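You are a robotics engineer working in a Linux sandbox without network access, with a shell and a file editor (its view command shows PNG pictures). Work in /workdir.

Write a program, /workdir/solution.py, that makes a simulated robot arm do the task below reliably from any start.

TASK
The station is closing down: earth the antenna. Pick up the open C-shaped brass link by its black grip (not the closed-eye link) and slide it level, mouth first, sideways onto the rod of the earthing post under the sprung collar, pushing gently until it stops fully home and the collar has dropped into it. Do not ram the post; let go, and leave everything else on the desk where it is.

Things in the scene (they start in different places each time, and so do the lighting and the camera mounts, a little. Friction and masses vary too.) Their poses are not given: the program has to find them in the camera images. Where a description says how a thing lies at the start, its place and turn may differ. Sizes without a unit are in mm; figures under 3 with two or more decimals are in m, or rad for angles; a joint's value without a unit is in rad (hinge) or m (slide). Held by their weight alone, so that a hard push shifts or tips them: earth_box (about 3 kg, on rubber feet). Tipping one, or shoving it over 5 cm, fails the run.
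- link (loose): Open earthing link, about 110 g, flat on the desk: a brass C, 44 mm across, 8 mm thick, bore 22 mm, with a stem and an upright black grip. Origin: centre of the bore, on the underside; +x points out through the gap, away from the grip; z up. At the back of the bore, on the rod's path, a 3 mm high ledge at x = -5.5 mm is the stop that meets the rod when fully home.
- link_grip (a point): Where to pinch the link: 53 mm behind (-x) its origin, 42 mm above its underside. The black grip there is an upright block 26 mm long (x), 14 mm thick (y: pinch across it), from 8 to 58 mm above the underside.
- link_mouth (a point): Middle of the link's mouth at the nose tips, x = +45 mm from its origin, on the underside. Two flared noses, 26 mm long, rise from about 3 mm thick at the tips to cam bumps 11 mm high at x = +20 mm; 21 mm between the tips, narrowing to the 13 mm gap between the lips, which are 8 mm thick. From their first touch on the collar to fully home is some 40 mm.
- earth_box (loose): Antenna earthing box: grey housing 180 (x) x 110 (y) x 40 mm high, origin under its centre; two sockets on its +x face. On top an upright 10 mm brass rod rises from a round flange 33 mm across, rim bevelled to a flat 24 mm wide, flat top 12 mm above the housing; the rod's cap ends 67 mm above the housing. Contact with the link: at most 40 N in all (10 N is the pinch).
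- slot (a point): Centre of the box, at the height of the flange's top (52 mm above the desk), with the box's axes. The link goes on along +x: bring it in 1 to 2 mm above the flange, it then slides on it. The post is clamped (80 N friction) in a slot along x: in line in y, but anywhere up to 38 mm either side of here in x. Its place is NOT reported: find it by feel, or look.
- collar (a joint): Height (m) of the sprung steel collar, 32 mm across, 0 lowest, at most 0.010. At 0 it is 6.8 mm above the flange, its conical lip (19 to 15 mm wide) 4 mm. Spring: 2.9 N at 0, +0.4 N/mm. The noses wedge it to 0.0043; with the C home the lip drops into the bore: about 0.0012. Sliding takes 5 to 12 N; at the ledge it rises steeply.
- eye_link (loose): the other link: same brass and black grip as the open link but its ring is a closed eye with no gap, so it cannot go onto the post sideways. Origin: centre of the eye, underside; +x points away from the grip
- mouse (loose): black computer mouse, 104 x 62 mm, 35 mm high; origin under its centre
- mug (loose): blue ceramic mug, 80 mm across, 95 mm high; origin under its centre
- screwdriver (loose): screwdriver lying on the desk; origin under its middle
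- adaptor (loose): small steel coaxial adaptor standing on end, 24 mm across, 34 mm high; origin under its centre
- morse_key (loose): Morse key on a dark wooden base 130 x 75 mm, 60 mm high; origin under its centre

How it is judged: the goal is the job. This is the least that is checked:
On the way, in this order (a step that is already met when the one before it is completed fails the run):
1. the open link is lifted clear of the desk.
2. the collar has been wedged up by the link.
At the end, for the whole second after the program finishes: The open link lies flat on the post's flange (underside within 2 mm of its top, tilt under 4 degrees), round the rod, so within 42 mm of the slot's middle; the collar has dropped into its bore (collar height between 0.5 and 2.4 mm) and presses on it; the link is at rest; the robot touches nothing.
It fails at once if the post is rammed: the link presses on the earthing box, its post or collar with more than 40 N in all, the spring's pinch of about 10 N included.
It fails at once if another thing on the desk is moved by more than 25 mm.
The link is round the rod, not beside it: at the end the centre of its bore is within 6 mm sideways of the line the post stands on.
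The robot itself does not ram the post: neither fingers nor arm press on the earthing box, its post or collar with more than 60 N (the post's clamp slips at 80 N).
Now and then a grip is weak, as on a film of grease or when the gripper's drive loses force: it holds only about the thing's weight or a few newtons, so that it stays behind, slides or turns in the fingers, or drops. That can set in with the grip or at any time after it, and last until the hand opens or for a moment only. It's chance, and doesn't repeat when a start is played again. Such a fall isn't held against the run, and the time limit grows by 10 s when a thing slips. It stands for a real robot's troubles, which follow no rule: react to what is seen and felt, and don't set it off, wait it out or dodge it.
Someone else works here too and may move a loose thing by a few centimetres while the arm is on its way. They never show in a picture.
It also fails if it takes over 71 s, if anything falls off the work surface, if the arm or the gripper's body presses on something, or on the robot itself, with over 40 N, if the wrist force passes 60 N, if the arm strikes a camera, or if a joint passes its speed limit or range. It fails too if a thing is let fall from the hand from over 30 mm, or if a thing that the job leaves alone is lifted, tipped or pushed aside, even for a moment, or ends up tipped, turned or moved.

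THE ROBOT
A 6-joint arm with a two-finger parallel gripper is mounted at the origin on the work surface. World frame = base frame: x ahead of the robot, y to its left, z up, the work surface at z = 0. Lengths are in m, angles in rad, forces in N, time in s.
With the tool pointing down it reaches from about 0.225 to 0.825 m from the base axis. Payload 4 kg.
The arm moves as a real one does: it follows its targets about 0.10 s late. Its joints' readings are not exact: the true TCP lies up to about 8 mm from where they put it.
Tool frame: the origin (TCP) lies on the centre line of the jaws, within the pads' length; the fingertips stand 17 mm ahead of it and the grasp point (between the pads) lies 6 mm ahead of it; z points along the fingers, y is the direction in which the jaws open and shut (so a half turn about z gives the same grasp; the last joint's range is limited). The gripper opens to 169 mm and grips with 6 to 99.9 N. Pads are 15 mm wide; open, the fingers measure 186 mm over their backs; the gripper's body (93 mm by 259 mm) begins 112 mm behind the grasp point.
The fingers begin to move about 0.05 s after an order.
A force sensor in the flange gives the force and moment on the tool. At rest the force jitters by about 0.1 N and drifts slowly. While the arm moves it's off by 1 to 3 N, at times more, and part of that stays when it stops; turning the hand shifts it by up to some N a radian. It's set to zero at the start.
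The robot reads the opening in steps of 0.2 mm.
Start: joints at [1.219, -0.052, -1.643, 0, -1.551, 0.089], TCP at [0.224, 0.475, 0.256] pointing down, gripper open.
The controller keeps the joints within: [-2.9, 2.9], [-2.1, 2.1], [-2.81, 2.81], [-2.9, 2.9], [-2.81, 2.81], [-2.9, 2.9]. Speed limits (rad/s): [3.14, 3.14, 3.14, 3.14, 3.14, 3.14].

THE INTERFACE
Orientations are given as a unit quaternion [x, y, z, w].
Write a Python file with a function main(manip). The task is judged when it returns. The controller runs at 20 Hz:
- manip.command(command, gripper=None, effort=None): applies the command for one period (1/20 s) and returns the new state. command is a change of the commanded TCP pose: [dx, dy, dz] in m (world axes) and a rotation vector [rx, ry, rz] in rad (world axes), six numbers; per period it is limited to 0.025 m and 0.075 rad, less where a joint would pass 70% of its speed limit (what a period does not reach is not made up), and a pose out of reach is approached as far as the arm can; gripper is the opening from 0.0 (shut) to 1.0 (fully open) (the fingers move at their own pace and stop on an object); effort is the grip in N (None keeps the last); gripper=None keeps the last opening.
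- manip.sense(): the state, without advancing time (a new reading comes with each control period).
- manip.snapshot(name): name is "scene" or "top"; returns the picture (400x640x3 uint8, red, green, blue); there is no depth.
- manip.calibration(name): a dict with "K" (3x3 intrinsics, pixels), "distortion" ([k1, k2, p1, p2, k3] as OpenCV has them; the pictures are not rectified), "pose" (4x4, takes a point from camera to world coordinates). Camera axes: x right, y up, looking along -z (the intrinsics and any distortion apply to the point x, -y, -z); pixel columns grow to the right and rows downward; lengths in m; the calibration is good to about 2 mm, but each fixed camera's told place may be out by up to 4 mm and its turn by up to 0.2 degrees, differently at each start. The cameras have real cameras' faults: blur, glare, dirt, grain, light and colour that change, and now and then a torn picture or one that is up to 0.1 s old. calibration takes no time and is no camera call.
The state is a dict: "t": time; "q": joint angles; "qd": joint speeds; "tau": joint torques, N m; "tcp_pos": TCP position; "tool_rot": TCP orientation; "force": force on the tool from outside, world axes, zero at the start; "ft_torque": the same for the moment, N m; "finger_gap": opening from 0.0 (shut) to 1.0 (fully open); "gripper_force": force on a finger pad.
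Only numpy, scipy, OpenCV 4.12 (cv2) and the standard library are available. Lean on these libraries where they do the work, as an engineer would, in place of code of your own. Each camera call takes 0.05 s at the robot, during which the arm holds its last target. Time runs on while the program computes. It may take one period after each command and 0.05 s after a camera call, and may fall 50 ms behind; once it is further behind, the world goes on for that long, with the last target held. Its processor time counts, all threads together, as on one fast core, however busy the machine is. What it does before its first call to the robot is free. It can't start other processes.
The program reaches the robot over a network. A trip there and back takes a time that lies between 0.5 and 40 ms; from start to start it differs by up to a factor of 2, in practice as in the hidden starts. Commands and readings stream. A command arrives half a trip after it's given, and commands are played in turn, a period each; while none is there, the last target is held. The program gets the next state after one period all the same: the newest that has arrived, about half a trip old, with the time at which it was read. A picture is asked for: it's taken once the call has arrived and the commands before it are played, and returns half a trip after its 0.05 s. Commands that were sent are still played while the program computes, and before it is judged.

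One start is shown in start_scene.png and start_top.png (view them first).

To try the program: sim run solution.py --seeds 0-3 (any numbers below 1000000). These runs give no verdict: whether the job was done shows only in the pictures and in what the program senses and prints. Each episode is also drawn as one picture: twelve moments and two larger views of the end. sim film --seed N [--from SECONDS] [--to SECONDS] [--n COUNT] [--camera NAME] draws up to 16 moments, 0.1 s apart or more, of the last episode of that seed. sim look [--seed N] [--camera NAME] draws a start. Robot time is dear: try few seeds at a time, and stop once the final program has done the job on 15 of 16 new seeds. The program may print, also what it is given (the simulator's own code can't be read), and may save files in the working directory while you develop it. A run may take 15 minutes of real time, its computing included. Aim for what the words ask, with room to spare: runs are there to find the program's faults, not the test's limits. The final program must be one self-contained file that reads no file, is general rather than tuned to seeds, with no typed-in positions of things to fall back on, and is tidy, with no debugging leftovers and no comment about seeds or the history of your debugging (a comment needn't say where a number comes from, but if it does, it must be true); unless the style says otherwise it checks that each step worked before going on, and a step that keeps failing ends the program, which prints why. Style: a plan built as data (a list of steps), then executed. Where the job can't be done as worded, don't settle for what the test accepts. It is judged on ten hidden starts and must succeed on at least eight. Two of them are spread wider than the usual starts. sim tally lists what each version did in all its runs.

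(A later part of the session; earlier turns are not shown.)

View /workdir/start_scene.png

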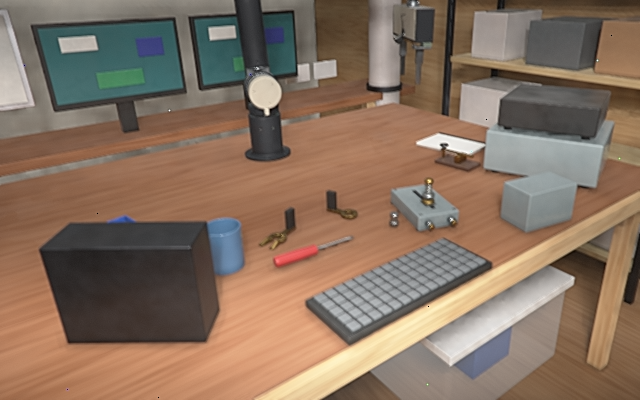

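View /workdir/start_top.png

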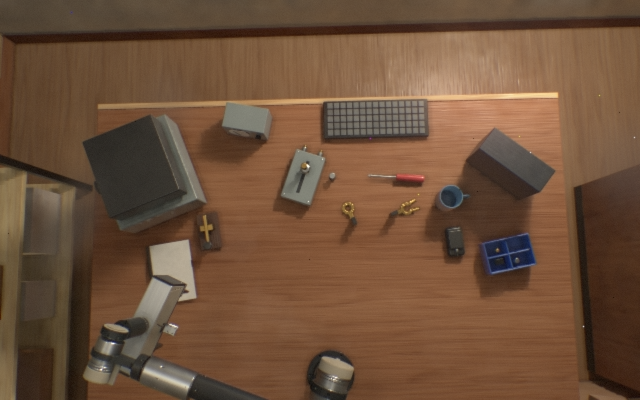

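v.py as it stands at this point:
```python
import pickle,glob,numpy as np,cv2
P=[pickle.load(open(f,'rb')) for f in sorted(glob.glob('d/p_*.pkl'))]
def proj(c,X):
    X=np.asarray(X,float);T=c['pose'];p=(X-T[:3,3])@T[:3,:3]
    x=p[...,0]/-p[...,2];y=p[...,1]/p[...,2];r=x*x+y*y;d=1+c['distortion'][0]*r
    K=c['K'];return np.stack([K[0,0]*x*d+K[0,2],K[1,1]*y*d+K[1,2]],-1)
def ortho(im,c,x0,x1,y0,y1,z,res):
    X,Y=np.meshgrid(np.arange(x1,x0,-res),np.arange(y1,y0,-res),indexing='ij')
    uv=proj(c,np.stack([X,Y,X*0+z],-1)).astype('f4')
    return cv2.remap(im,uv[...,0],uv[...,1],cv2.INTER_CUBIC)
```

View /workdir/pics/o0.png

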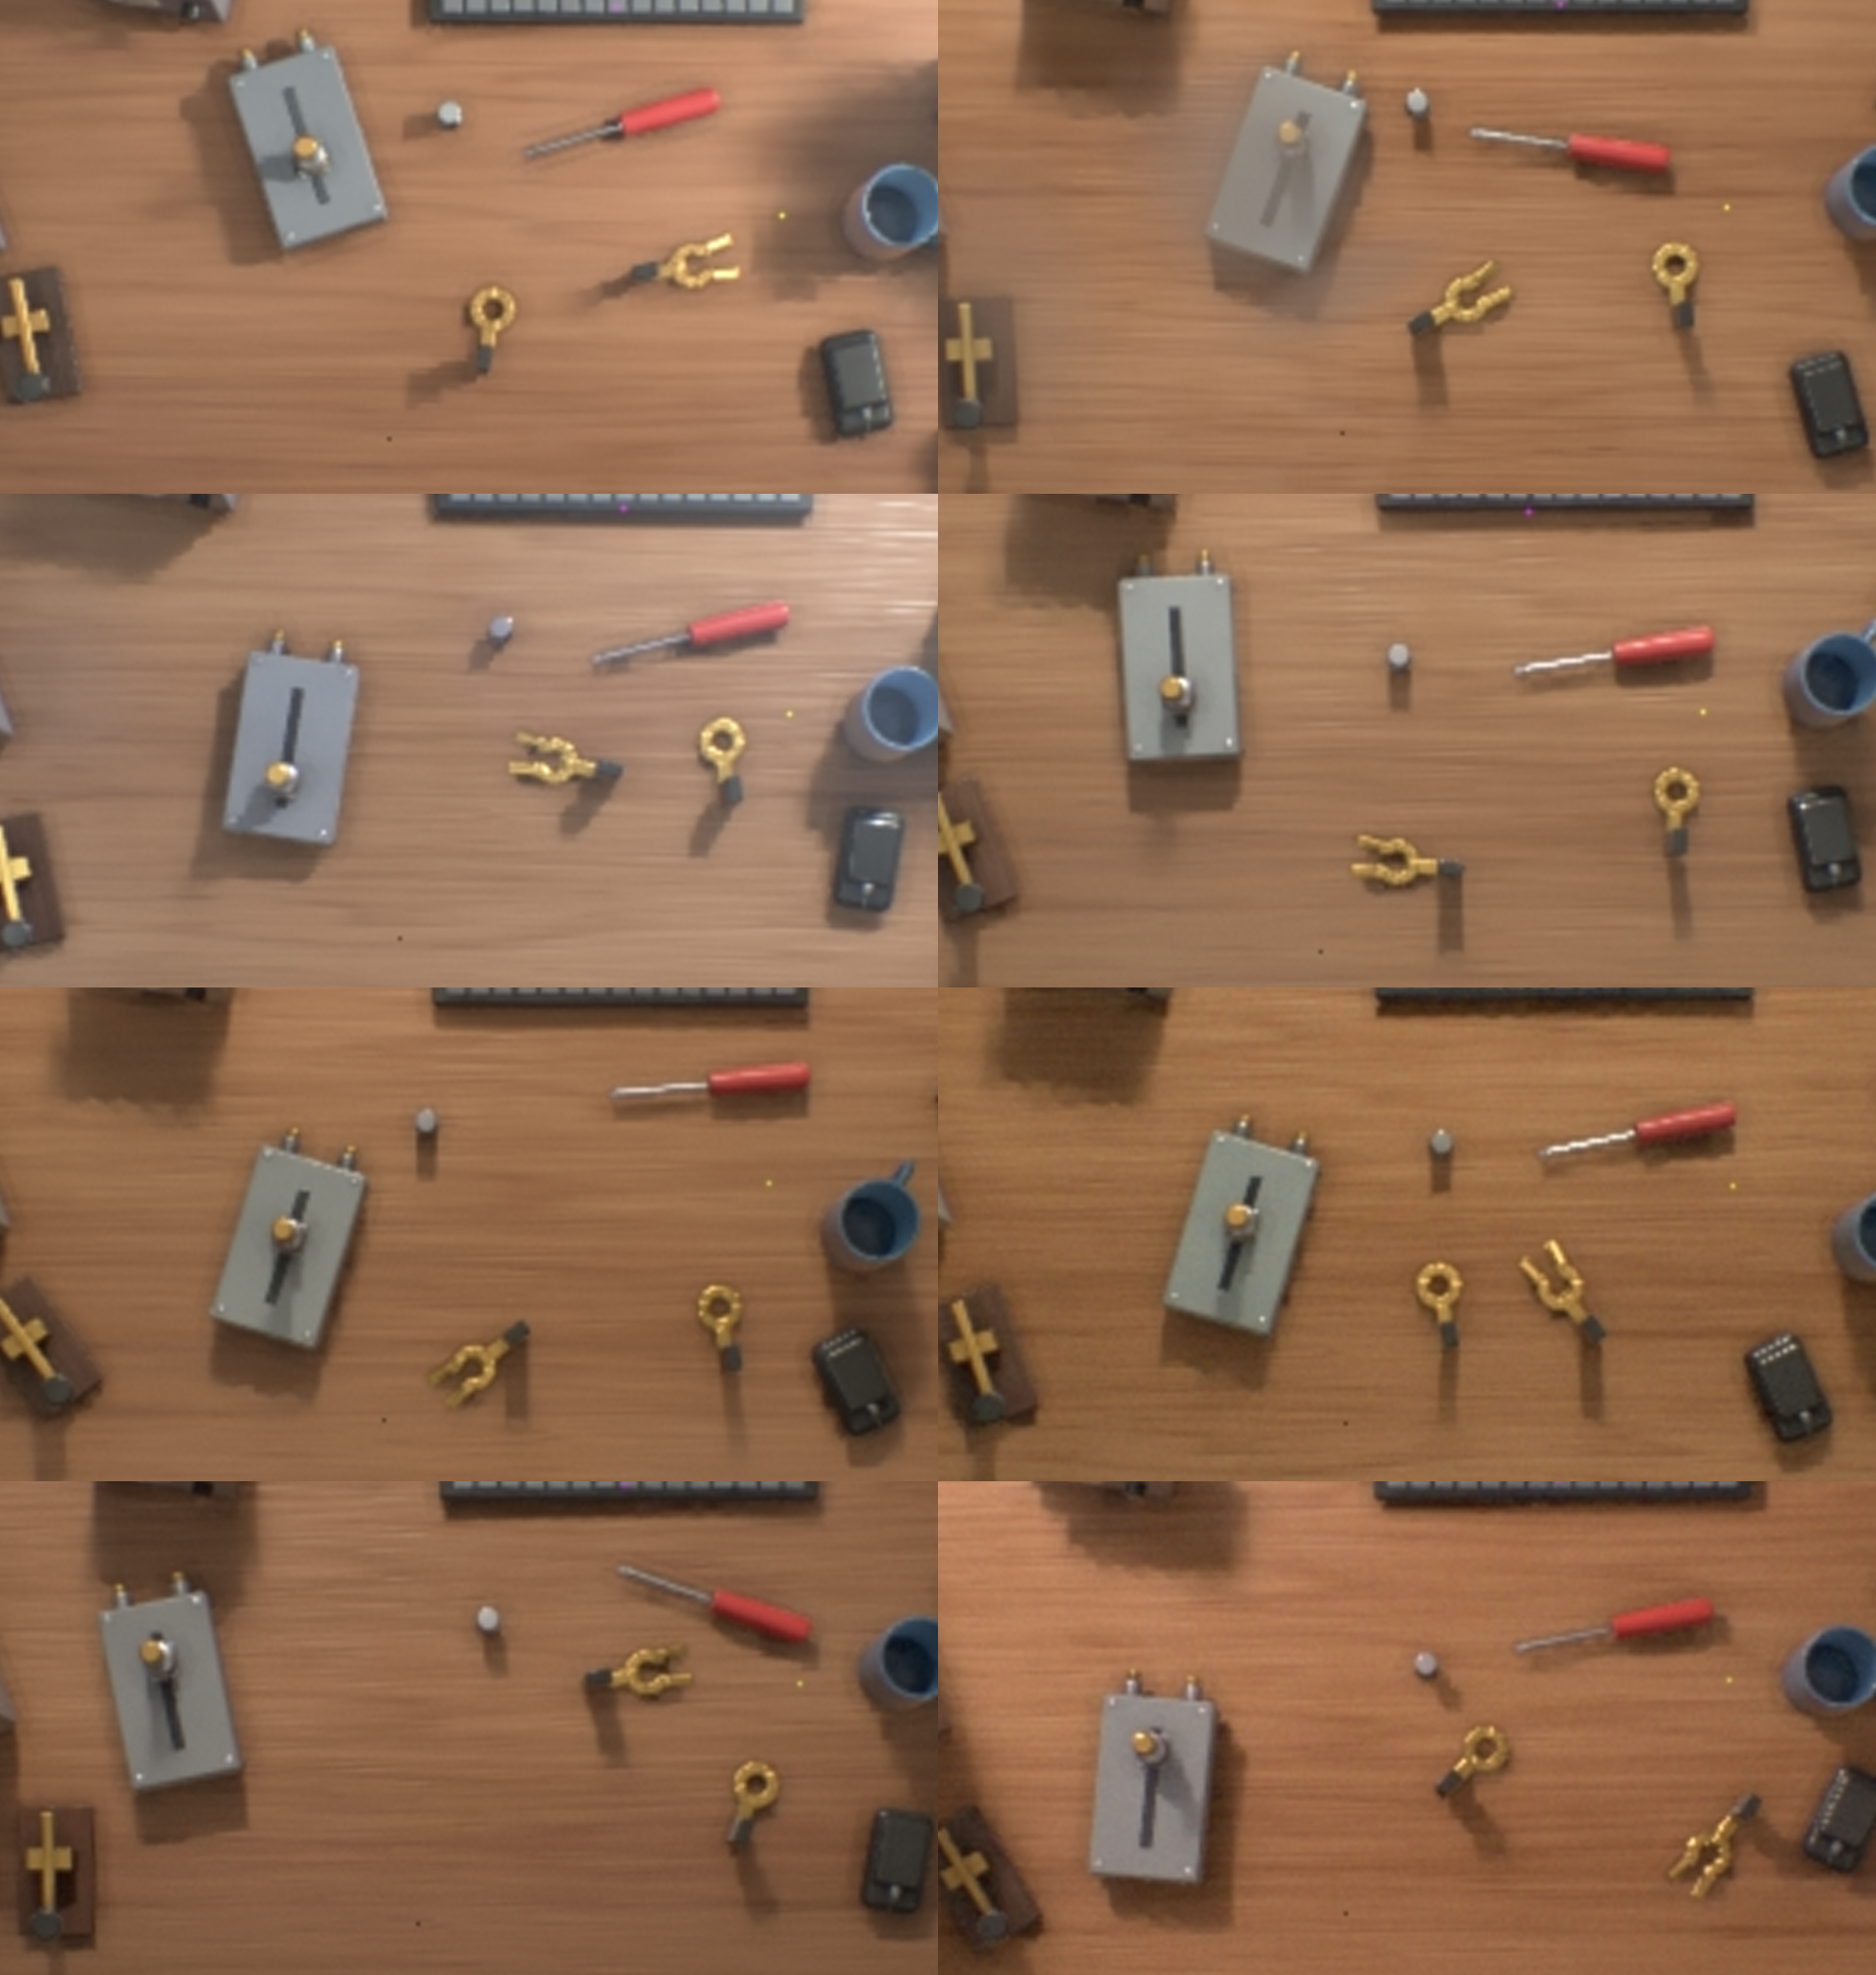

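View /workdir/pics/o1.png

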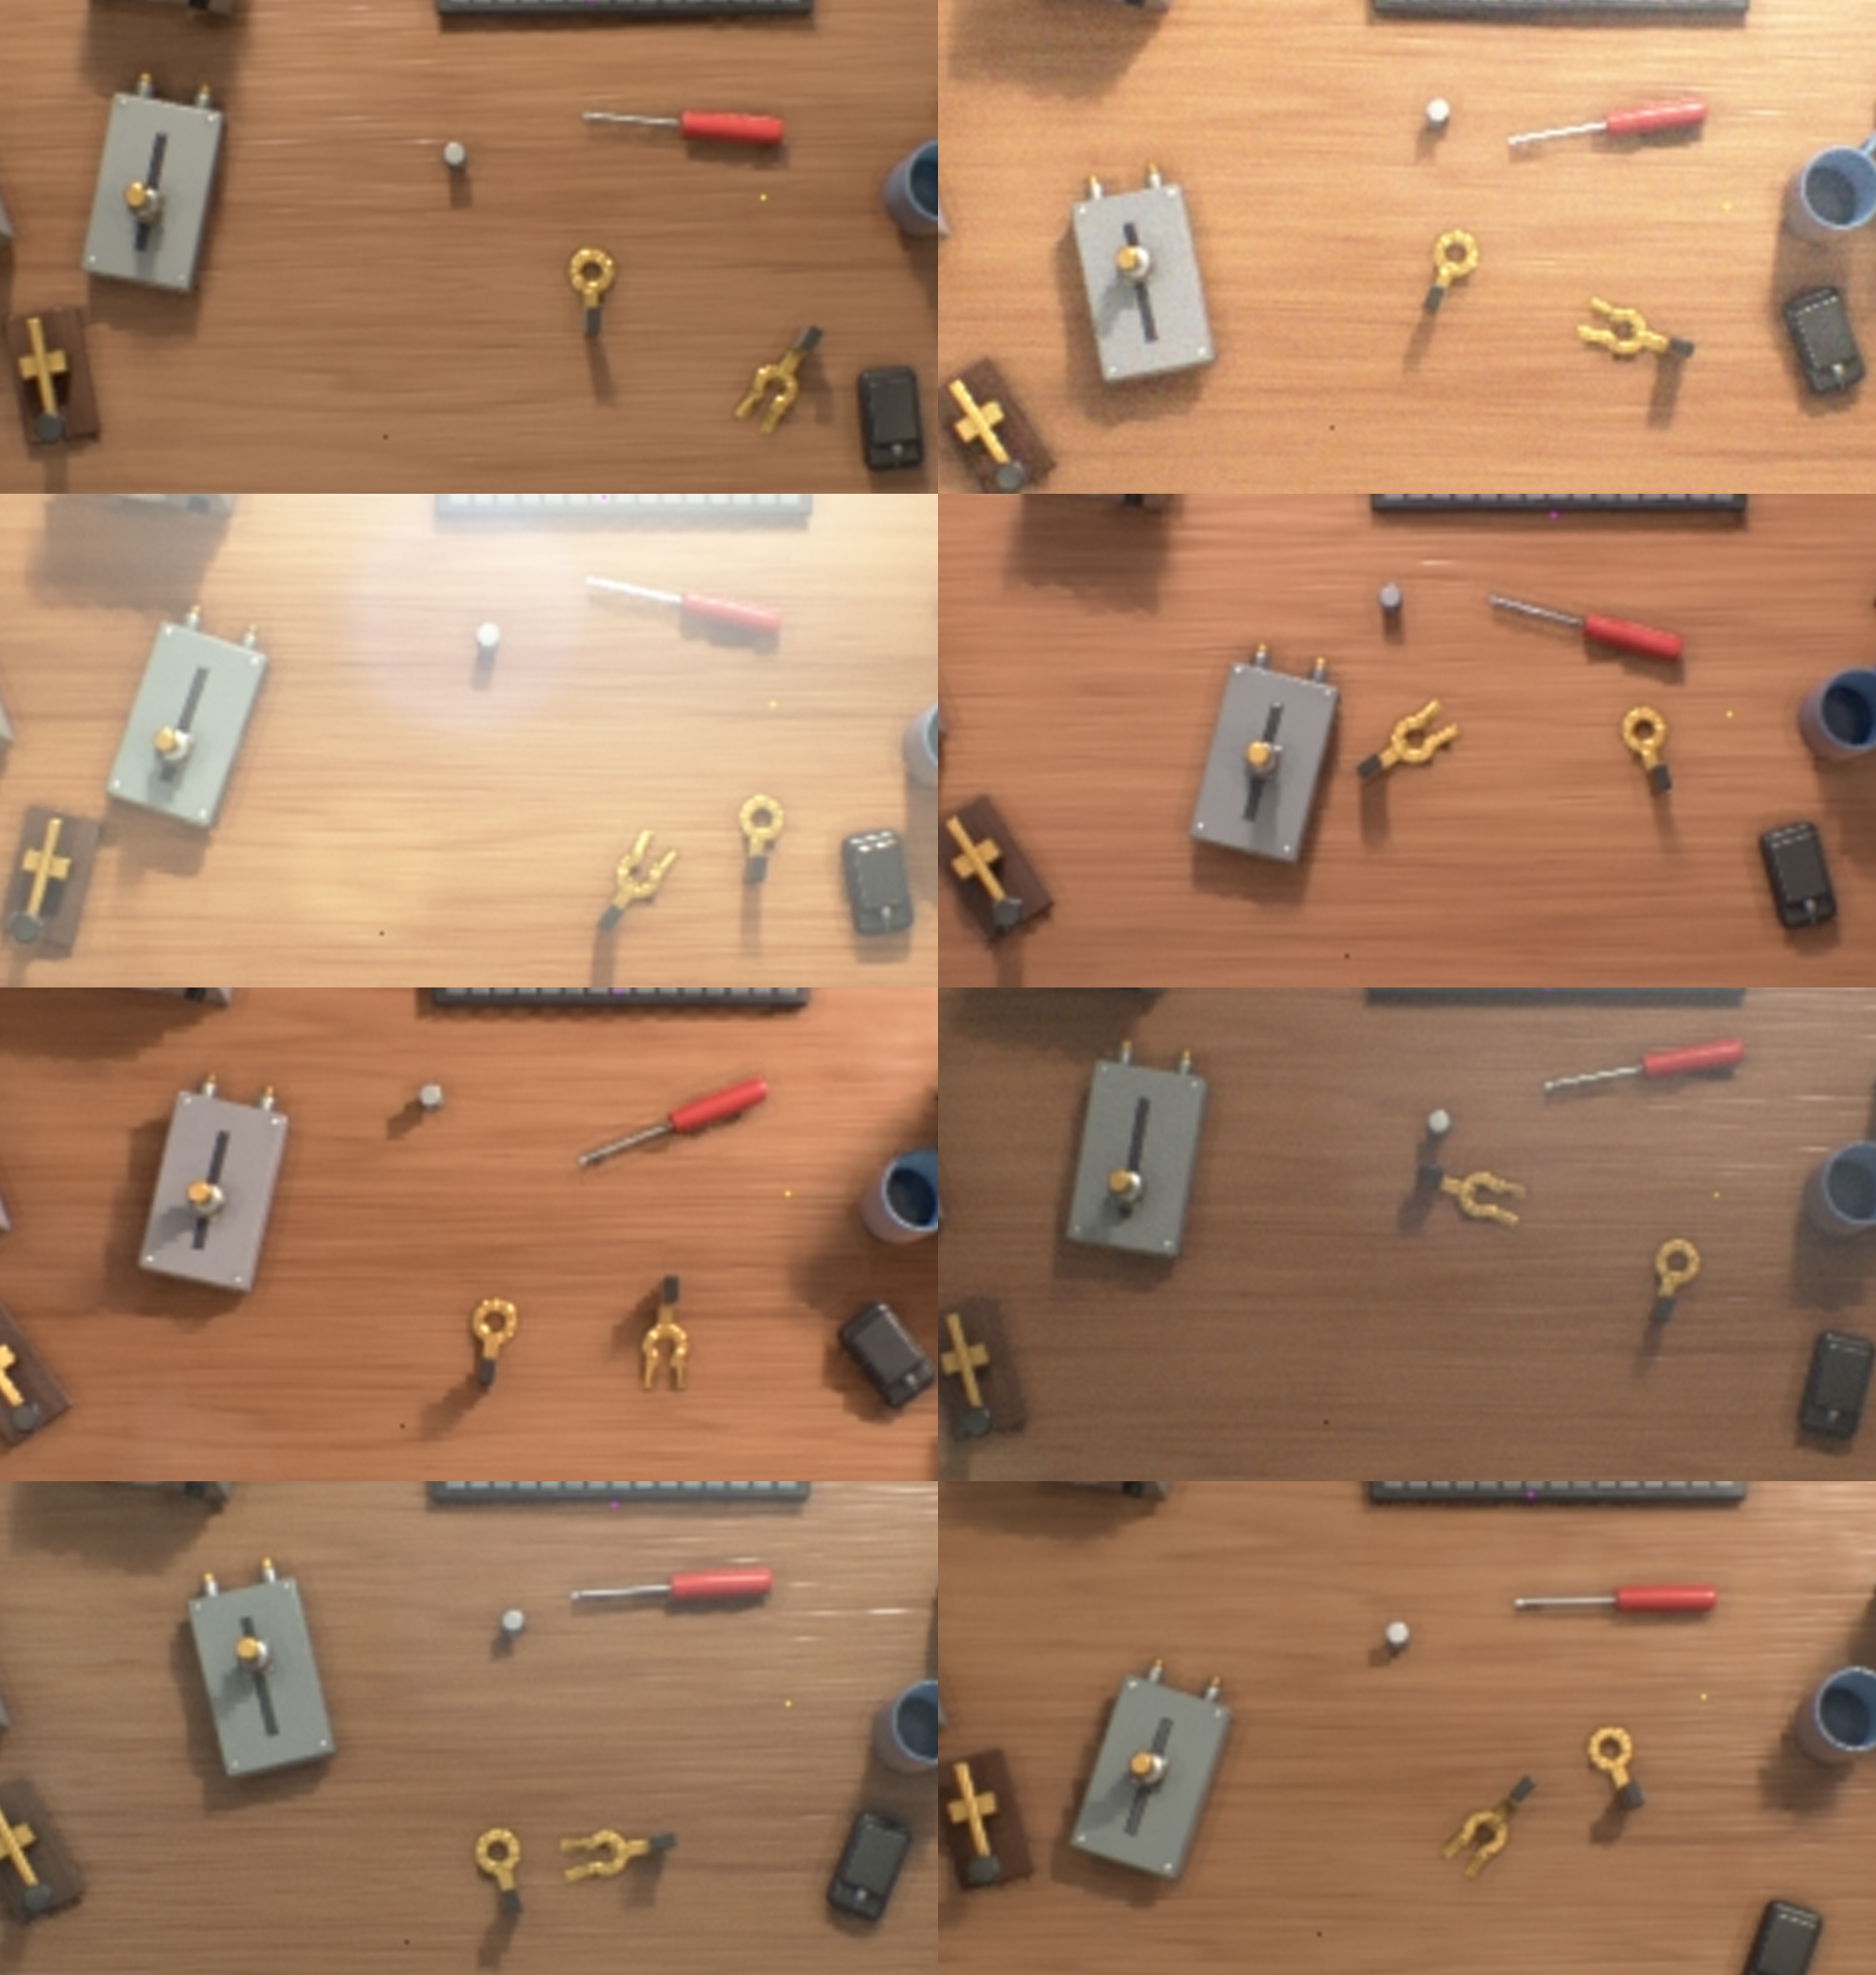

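```bash
cd /workdir; python3 -c "
from v import *
def cr(i,n,x,y,w=80,h=60,s=8): return cv2.resize(np.mean(P[i][n],0).astype('u1')[y-h//2:y+h//2,x-w//2:x+w//2,::-1],None,fx=s,fy=s,interpolation=cv2.INTER_CUBIC)
a=[cr(3,'scene',440,175),cr(4,'scene',408,180),cr(6,'scene',460,175),cr(3,'scene',335,180),cr(5,'scene',305,200),cr(6,'scene',330,230),cr(3,'top',272,180),cr(3,'top',335,235),cr(3,'scene',405,45,120,90,16/3)]
cv2.imwrite('pics/z.png',np.vstack([np.hstack(a[i*3:i*3+3]) for i in range(3)]))
for p in P[:8]:
  for n in ('top','scene'):
    a=np.array(p[n],float); m=np.median(a,0); print(n,np.abs(a-m).mean((1,2,3)).round(1),a.mean((1,2,3)).round(0))
"
```

View /workdir/pics/z.png

```text
top [0.8 0.9 0.8 0.8 0.8 0.8 0.8 0.8] [112. 112. 112. 112. 112. 112. 112. 112.]
scene [2.1 2.7 2.4 2.4 3.8 2.1 2.8 1.9] [134. 133. 134. 133. 138. 133. 135. 134.]
top [0.8 0.8 0.8 0.8 0.8 0.8 0.8 0.8] [104. 104. 104. 104. 104. 104. 104. 104.]
scene [12.4 10.9 12.3 11.6 10.5 12.8 11.2 10.6] [149. 147. 147. 150. 145. 147. 151. 148.]
top [0.8 0.8 0.8 0.8 0.8 0.8] [117. 117. 117. 117. 117. 117.]
scene [12.7 11.3 11.4 11.3 11.3 11.3] [149. 143. 142. 143. 143. 142.]
top [1.1 1.1 1.1 1.1 1.1 1.1] [101. 100. 101. 101. 101. 101.]
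scene [2.1 1.8 2.3 1.7 2.2 1.6] [133. 131. 133. 131. 130. 131.]
top [1.3 4.3 1.8 1.8 4.3 1.3] [92. 93. 93. 92. 94. 92.]
scene [1.5 7.1 2.3 2.4 7.2 1.5] [129. 131. 129. 128. 132. 128.]
top [2.7 2.8 2.8 2.8 2.8 2.7] [87. 88. 87. 88. 88. 88.]
scene [1.4 2.5 1.4 2.6 3.9 3.9] [139. 138. 139. 138. 144. 144.]
top [2.  2.7 5.2 2.  5.3 1.9] [80. 80. 79. 80. 79. 81.]
scene [0.6 2.3 0.6 3.2 0.6 0.6] [152. 149. 152. 148. 152. 152.]
top [3.  3.2 3.1 3.  3.1 3.1] [87. 87. 87. 87. 87. 87.]
scene [5.3 5.3 5.3 5.3 5.3 5.3] [148. 148. 147. 148. 148. 147.]
```

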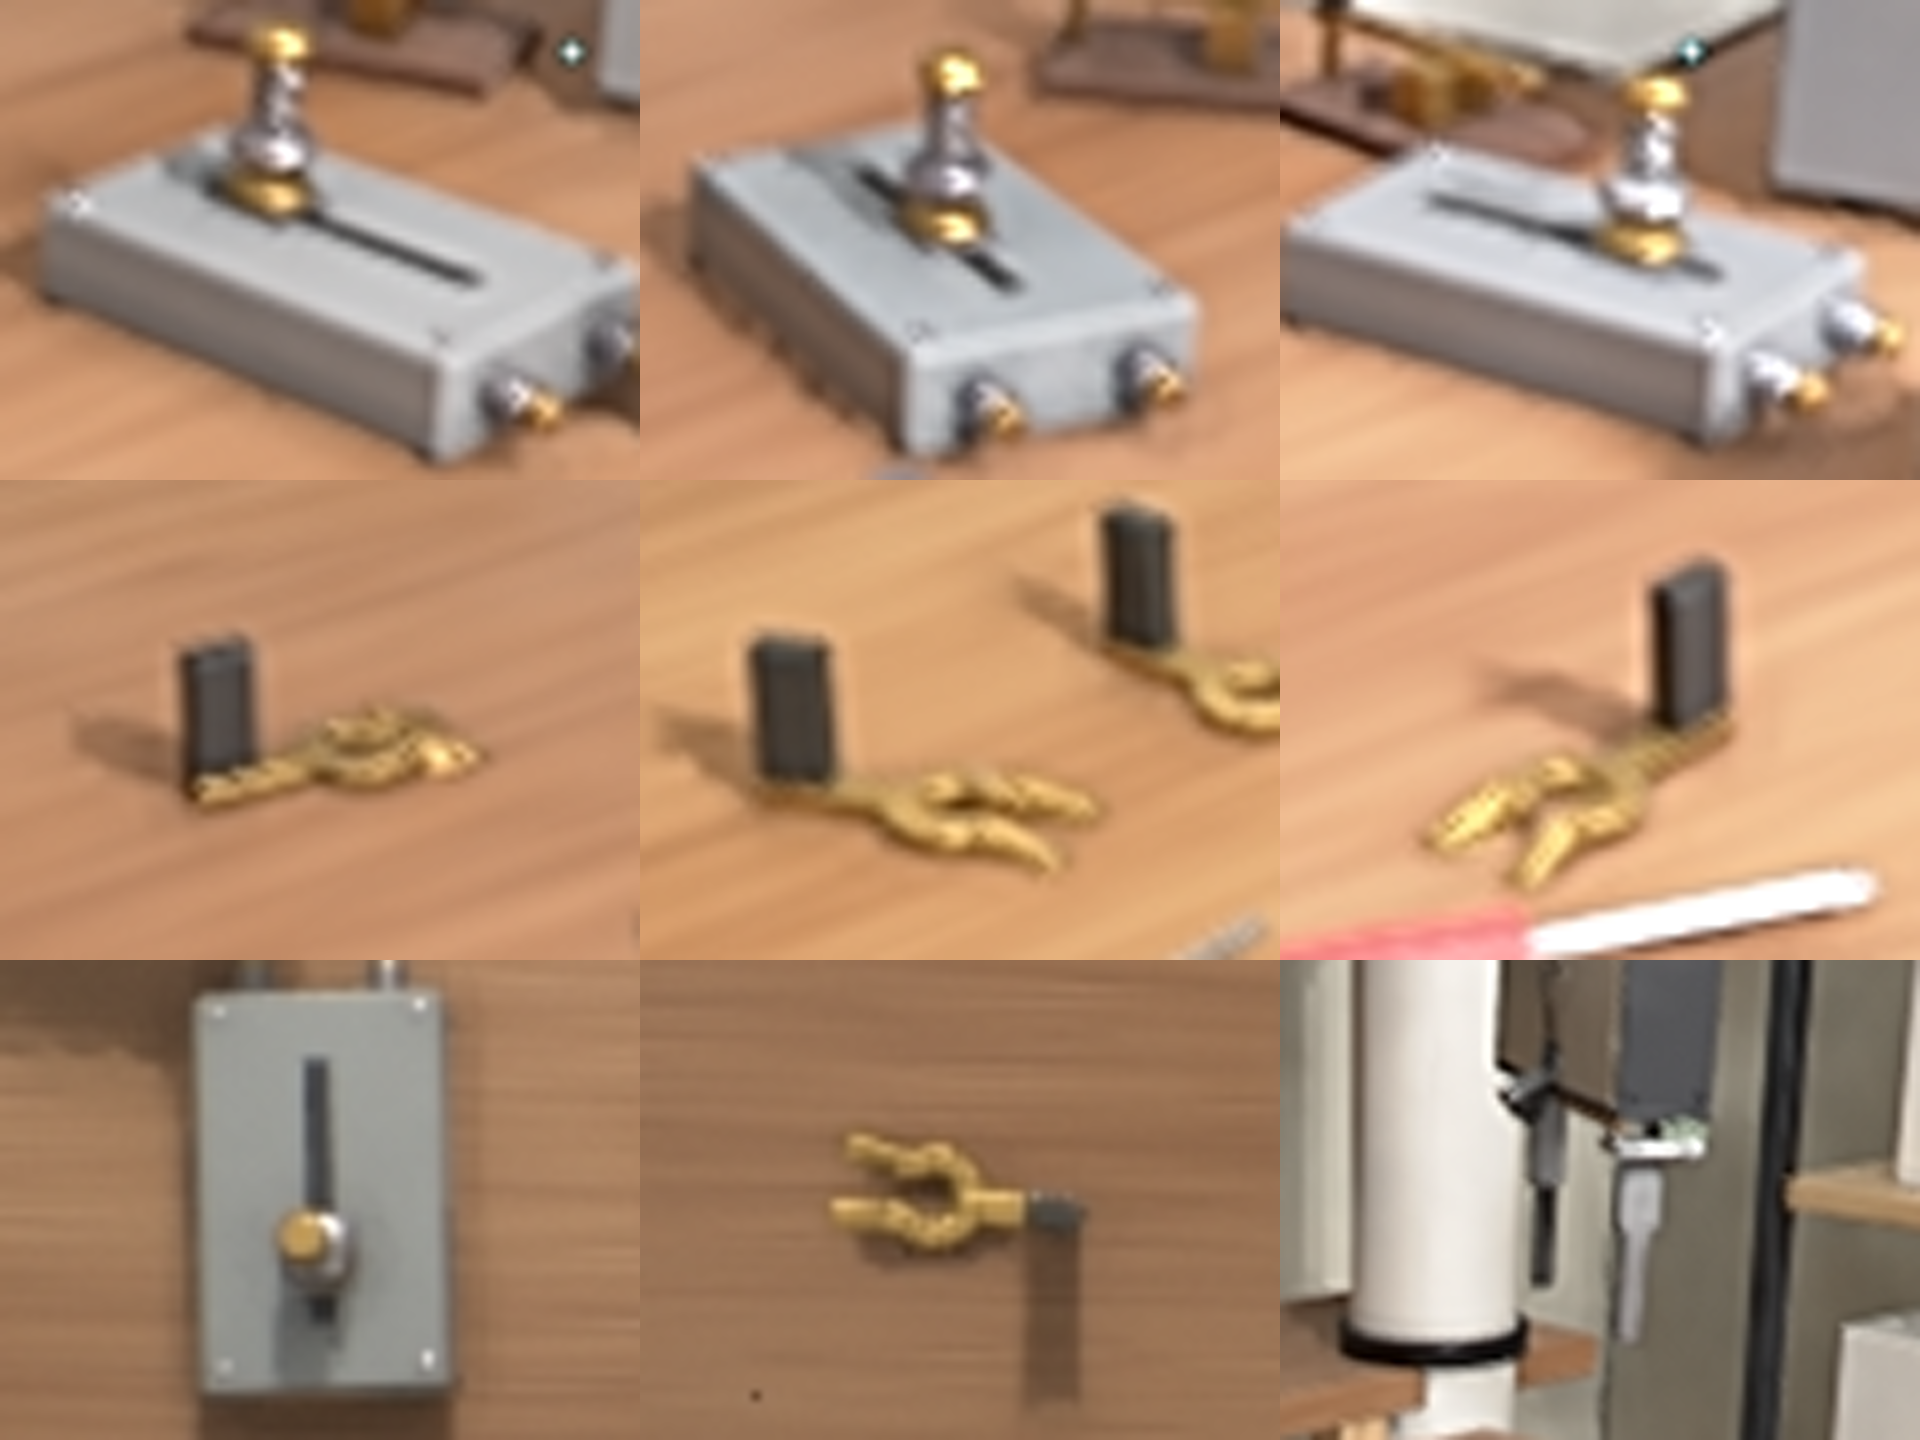

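```bash
cd /workdir; cat > vis.py <<'E'
import cv2
import numpy as np
from scipy.optimize import least_squares
from scipy.spatial.transform import Rotation

cv2.setNumThreads(1)
MM = 1e-3


# ---------------------------------------------------------------- shapes
# A shape is a list of convex parts, (paint, corners), in drawing order.

def prism(outline, z0, z1):
    return np.array([(x, y, z) for z in (z0, z1) for x, y in outline]) * MM


def block(x0, x1, y0, y1, z0, z1):
    return prism([(x0, y0), (x1, y0), (x1, y1), (x0, y1)], z0, z1)


def disc(x, radius, z0, z1):
    turns = np.linspace(0, 2 * np.pi, 14, endpoint=False)
    return prism([(x + radius * np.cos(a), radius * np.sin(a)) for a in turns], z0, z1)


def ring(start):
    turns = np.radians(np.linspace(start, 360 - start, 11))
    return [("brass", prism([(r * np.cos(a), r * np.sin(a)) for r in (11, 22) for a in ends], 0, 8))
            for ends in zip(turns, turns[1:])]


def nose(side):
    corners = [(9, 6.5, 8), (15, 16, 8), (20, 6.5, 11), (20, 16, 11), (45, 10.5, 3), (44, 19.5, 3)]
    return "brass", np.array([(x, side * y, h) for x, y, z in corners for h in (0, z)]) * MM


HANDLE = [("brass", block(-66, -20, -7, 7, 0, 8)), ("black", block(-66, -40, -7, 7, 8, 58))]
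OPEN_LINK = ring(40) + [nose(1), nose(-1)] + HANDLE
EYE_LINK = ring(0) + HANDLE


def earth_box(post):
    """The box with its post `post` metres along the slot."""
    x = post / MM
    return [("side", block(-90, 90, -55, 55, 3, 40)),
            *[("socket", block(90, 106, y - 6, y + 6, 14, 26)) for y in (-30, 30)],
            *[("brass", block(106, 114, y - 4, y + 4, 16, 24)) for y in (-30, 30)],
            ("lid", block(-90, 90, -55, 55, 40, 40)),
            ("slot", block(-58, 58, -5, 5, 40, 40)),
            ("flange", disc(x, 16.5, 40, 50)),
            ("steel", disc(x, 16, 59, 68)),
            ("steel", disc(x, 9, 68, 99)),
            ("brass", disc(x, 11, 99, 107))]


def placed(shape, position, yaw, pitch=0.0):
    turn = Rotation.from_euler("ZY", [yaw, pitch]).as_matrix()
    return [(paint, corners @ turn.T + position) for paint, corners in shape]


# ---------------------------------------------------------------- vision

class View:
    """One camera's picture together with its calibration."""

    def __init__(self, calibration, image):
        self.cal = calibration
        self.image = image.astype(np.float32)

    def project(self, points):
        pose, lens = self.cal["pose"], self.cal["K"]
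        k1, k2, p1, p2, k3 = self.cal["distortion"]
        p = (np.asarray(points) - pose[:3, 3]) @ pose[:3, :3]
        x, y = -p[..., 0] / p[..., 2], p[..., 1] / p[..., 2]
        r = x * x + y * y
        radial = 1 + r * (k1 + r * (k2 + r * k3))
        u = x * radial + 2 * p1 * x * y + p2 * (r + 2 * x * x)
        v = y * radial + 2 * p2 * x * y + p1 * (r + 2 * y * y)
        return np.stack([lens[0, 0] * u + lens[0, 2], lens[1, 1] * v + lens[1, 2]], -1)

    def window(self, shape, margin):
        uv = self.project(np.vstack([corners for _, corners in shape]))
        size = self.image.shape[1::-1]
        return (np.clip(uv.min(0) - margin, 0, size).astype(int),
                np.clip(uv.max(0) + margin + 1, 0, size).astype(int))

    def coverage(self, shape, low, high, fine=5):
        """For each paint, the share of each pixel of the window that it covers."""
        paints = list(dict.fromkeys(paint for paint, _ in shape))
        width, height = high - low
        labels = np.zeros((height * fine, width * fine), np.uint8)
        uv = self.project(np.vstack([corners for _, corners in shape]))
        uv = np.round(((uv - low + 0.5) * fine - 0.5) * 16).astype(np.int32)
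        ends = np.cumsum([len(corners) for _, corners in shape])
        for (paint, corners), end in zip(shape, ends):
            hull = cv2.convexHull(uv[end - len(corners):end])
            cv2.fillConvexPoly(labels, hull, paints.index(paint) + 1, shift=4)
        layers = [cv2.resize(cv2.compare(labels, i + 1, cv2.CMP_EQ), (width, height),
                             interpolation=cv2.INTER_AREA) for i in range(len(paints))]
        return np.stack([cv2.GaussianBlur(a.astype(np.float32) / 255, (0, 0), 0.6).ravel()
                         for a in layers], 1)

    def fit(self, build, guess, steps, margin=4):
        """Adjust the parameters of build() until its drawing matches the picture.

        The paints' colours are solved for as well, and brightness counts for less than
        hue, so light and shadows hardly matter. Returns the parameters and the share of
        the window's variation that the drawing explains."""
        guess, steps = np.array(guess, float), np.array(steps, float)
        low, high = self.window(build(guess), margin)
        pixels = self.image[low[1]:high[1], low[0]:high[0]]
        rows, columns = np.indices(pixels.shape[:2])
        pixels = pixels.reshape(-1, 3)
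        light = np.median(pixels, 0)
        light /= np.linalg.norm(light)
        pixels = pixels - 0.8 * np.outer(pixels @ light, light)
        ground = np.stack([np.ones(rows.size), rows.ravel() / 50, columns.ravel() / 50], 1)

        def leftover(basis):
            normal = basis.T @ basis + 1e-3 * np.eye(basis.shape[1])
            return (pixels - basis @ np.linalg.solve(normal, basis.T @ pixels)).ravel()

        def residual(u):
            return leftover(np.hstack([ground, self.coverage(build(guess + u * steps), low, high)]))

        def slope(u):
            return np.stack([(residual(u + e) - residual(u - e)) / 2 for e in np.eye(len(u))], 1)

        bare = leftover(ground)
        best = least_squares(residual, np.zeros(len(guess)), slope, loss="soft_l1",
                             f_scale=bare.std(), max_nfev=8, ftol=2e-3, x_scale=3.0)
        return guess + best.x * steps, 1 - np.sum(best.fun ** 2) / np.sum(bare ** 2)


class Plan:
    """The top picture redrawn as a map of the plane at one height."""
    CELL = 3 * MM

    def __init__(self, view, height, low, high):
        self.low = np.array(low, float)
        x, y = np.meshgrid(*(np.arange(a, b, self.CELL) for a, b in zip(low, high)))
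        uv = view.project(np.stack([x, y, np.full_like(x, height)], -1)).astype(np.float32)
        image = cv2.remap(view.image, uv, None, cv2.INTER_LINEAR, borderMode=cv2.BORDER_REPLICATE)
        wood = np.median(view.desk(), 0)
        across = np.cross(wood, np.ones(3))
        self.yellow = image @ (across / np.linalg.norm(across) * np.sign(across[1])).astype(np.float32)
        self.bright = image.mean(2)
        tint = (image[..., 0] - image[..., 2]) / (self.bright + 10)
        self.grey = np.clip(1 - tint / ((wood[0] - wood[2]) / (wood.mean() + 10)), 0, 1).astype(np.float32)

    def scores(self, layer, shape, weights, yaw, half):
        """Correlation of a layer with the shape seen from straight above, for every place."""
        size = 2 * half + 1
        template = np.zeros((size * 3, size * 3), np.float32)
        for paint, corners in placed(shape, np.zeros(3), yaw):
            points = np.round((corners[:, :2] / self.CELL + half) * 3 + 1).astype(np.int32)
            cv2.fillConvexPoly(template, cv2.convexHull(points), weights.get(paint, 0.0))
        template = cv2.GaussianBlur(cv2.resize(template, (size, size), interpolation=cv2.INTER_AREA), (0, 0), 0.7)
        padded = cv2.copyMakeBorder(layer, *[half] * 4, cv2.BORDER_REPLICATE)
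        return cv2.matchTemplate(padded, template, cv2.TM_CCOEFF_NORMED)

    def peak(self, scores, yaws):
        k, row, column = np.unravel_index(np.argmax(scores), np.shape(scores))
        return np.array([*(self.low + self.CELL * np.array([column, row])), yaws[k]]), scores[k][row, column]


DESK_LOW, DESK_HIGH = (0.2, -0.6), (0.87, 0.6)


def _desk(self):
    x, y = np.meshgrid(*(np.linspace(a, b, 30) for a, b in zip(DESK_LOW, DESK_HIGH)))
    u, v = self.project(np.stack([x, y, 0 * x], -1)).reshape(-1, 2).T.astype(int)
    return self.image[np.clip(v, 0, self.image.shape[0] - 1), np.clip(u, 0, self.image.shape[1] - 1)]
View.desk = _desk


def find_link(view, low=DESK_LOW, high=DESK_HIGH, height=0.0):
    """(x, y, yaw) of the open link lying level at the given height, or None."""
    plan = Plan(view, height + 6 * MM, low, high)
    yaws = np.radians(np.arange(0, 360, 12))
    scores = np.array([plan.scores(plan.yellow, OPEN_LINK, {"brass": 1.0}, a, 18) for a in yaws])
    guess, score = plan.peak(scores, yaws)
    steps = [MM, MM, 0.03]
    pose, match = view.fit(lambda p: placed(OPEN_LINK, (p[0], p[1], height), p[2]), guess, steps)
    _, as_eye = view.fit(lambda p: placed(EYE_LINK, (p[0], p[1], height), p[2]), guess, steps)
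    return pose, score, match, as_eye


def box_at(p):
    return placed(earth_box(p[3]), (p[0], p[1], 0), p[2])


def find_box(view, low=DESK_LOW, high=DESK_HIGH):
    plan = Plan(view, 40 * MM, low, high)
    yaws = np.radians(np.arange(-90, 90, 7.5))
    housing = [part for part in earth_box(0) if part[0] in ("lid", "slot")]
    outline = np.array([plan.scores(plan.grey, housing, {"lid": 1.0, "slot": 1.0}, a, 38) for a in yaws])
    slot = np.array([plan.scores(plan.bright, housing, {"slot": -1.0}, a, 16) for a in yaws])
    guess, score = plan.peak(outline + 0.5 * slot, yaws)
    posts = np.arange(-42, 43, 2) * MM
    caps = [(guess[0] + s * np.cos(guess[2]), guess[1] + s * np.sin(guess[2]), 0.105) for s in posts]
    uv = view.project(caps).astype(np.float32)[None]
    colour = cv2.remap(cv2.GaussianBlur(view.image, (0, 0), 1.5), uv, None, cv2.INTER_LINEAR)[0]
    post = posts[np.argmax(colour[:, 0] - colour[:, 2])]
    pose, match = view.fit(box_at, [*guess, post], [MM, MM, 0.012, MM])
    return pose, score, match
E
cat > tv.py <<'E'
from v import P
from vis import *
import time
def draw(view,shape,lo,hi,s):
    im=cv2.resize(view.image[lo[1]:hi[1],lo[0]:hi[0],::-1].clip(0,255).astype('u1'),None,fx=s,fy=s,interpolation=cv2.INTER_CUBIC)
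    for pn,c in shape:
        uv=((view.project(c)-lo+.5)*s-.5).round().astype('i4'); cv2.polylines(im,[cv2.convexHull(uv)],True,(0,255,0),1)
    return im
def crop(view,shape,h,s):
    c=view.project(np.vstack([c for _,c in shape])); c=((c.min(0)+c.max(0))/2).astype(int)
    c=np.clip(c,h,np.array([640,400])-h)
    return draw(view,shape,c-h,c+h,s)
if __name__=='__main__':
  ims=[]
  for i,p in enumerate(P):
    v=View(p['cal']['top'],np.median(p['top'][:3],0))
    t=time.time(); L=find_link(v); t1=time.time(); B=find_box(v); t2=time.time()
    f=B[0].copy(); f[2]+=np.pi; f[3]*=-1
    print(i,L[0].round(4),np.round(L[1:],2),B[0].round(4),np.round(B[1:],3),round(v.fit(box_at,f,[MM,MM,.012,MM])[1],3),round(t1-t,2),round(t2-t1,2))
    ims+= [crop(v,placed(OPEN_LINK,(*L[0][:2],0),L[0][2]),20,8),crop(v,box_at(B[0]),40,4)]
  ims+=[ims[0]*0]*4
  cv2.imwrite('pics/z.png',np.vstack([np.hstack(ims[i*6:i*6+6]) for i in range(6)]))
E
OMP_NUM_THREADS=1 OPENBLAS_NUM_THREADS=1 python3 tv.py
```

View /workdir/pics/z.png

```text
0 [ 0.5816 -0.2514  4.9382] [0.85 0.45 0.28] [ 0.695   0.135   0.3125 -0.0139] [1.124 0.943] 0.93 0.2 0.35
1 [ 0.5474 -0.0842  5.2674] [0.95 0.47 0.38] [ 0.6734  0.0945 -0.337   0.0227] [1.133 0.867] 0.842 0.17 0.34
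2 [ 0.5798 -0.1119  1.3284] [0.9  0.58 0.48] [ 0.5889  0.1522 -0.1533 -0.0347] [1.239 0.927] 0.911 0.17 0.31
3 [ 0.4783 -0.0153  1.4052] [0.93 0.49 0.39] [ 0.6687  0.2012  0.0533 -0.0322] [1.286 0.899] 0.895 0.17 0.31
4 [ 0.4655 -0.0294  2.1987] [0.93 0.4  0.38] [ 0.5838  0.1536 -0.2908  0.0061] [1.294 0.938] 0.927 0.18 0.29
5 [ 0.5466 -0.1798  0.5699] [0.86 0.35 0.23] [ 0.5975  0.14   -0.2832  0.0064] [1.296 0.948] 0.936 0.19 0.47
6 [ 0.6562 -0.2036  4.9611] [0.91 0.39 0.34] [0.6332 0.273  0.199  0.0272] [1.262 0.901] 0.886 0.19 0.38
7 [ 0.4751 -0.3299  2.5064] [0.91 0.31 0.27] [ 0.5373  0.2277 -0.0865  0.0357] [1.292 0.932] 0.915 0.18 0.33
8 [ 0.4577 -0.3338  2.5713] [0.93 0.46 0.37] [ 0.6501  0.2887 -0.186  -0.0173] [1.285 0.923] 0.913 0.17 0.32
9 [ 0.515  -0.2457  1.1976] [0.9  0.44 0.32] [0.5606 0.2379 0.1952 0.015 ] [1.219 0.925] 0.906 0.16 0.33
10 [ 0.4631 -0.1951  5.6992] [0.71 0.55 0.48] [ 0.6119  0.2554 -0.3287 -0.0281] [1.217 0.911] 0.909 0.17 0.34
11 [ 0.6012 -0.0308  5.3436] [0.91 0.41 0.31] [ 0.3997 -0.1314 -1.5936 -0.0306] [1.271 0.141] 0.136 0.18 0.27
12 [ 0.488  -0.2231  3.1114] [0.91 0.34 0.37] [ 0.6395  0.229  -0.227  -0.0129] [1.236 0.947] 0.92 0.17 0.3
13 [ 0.6413 -0.0992  4.4211] [0.92 0.6  0.5 ] [ 0.672   0.2436 -0.1699 -0.0334] [1.194 0.919] 0.907 0.17 0.34
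14 [ 0.4741 -0.1637  1.7414] [0.91 0.62 0.47] [0.6466 0.1814 0.2279 0.0181] [1.157 0.908] 0.873 0.17 0.31
15 [ 0.4939 -0.1037  2.408 ] [0.92 0.48 0.38] [ 0.5477  0.2296 -0.3182  0.0036] [1.119 0.932] 0.913 0.18 0.37
```

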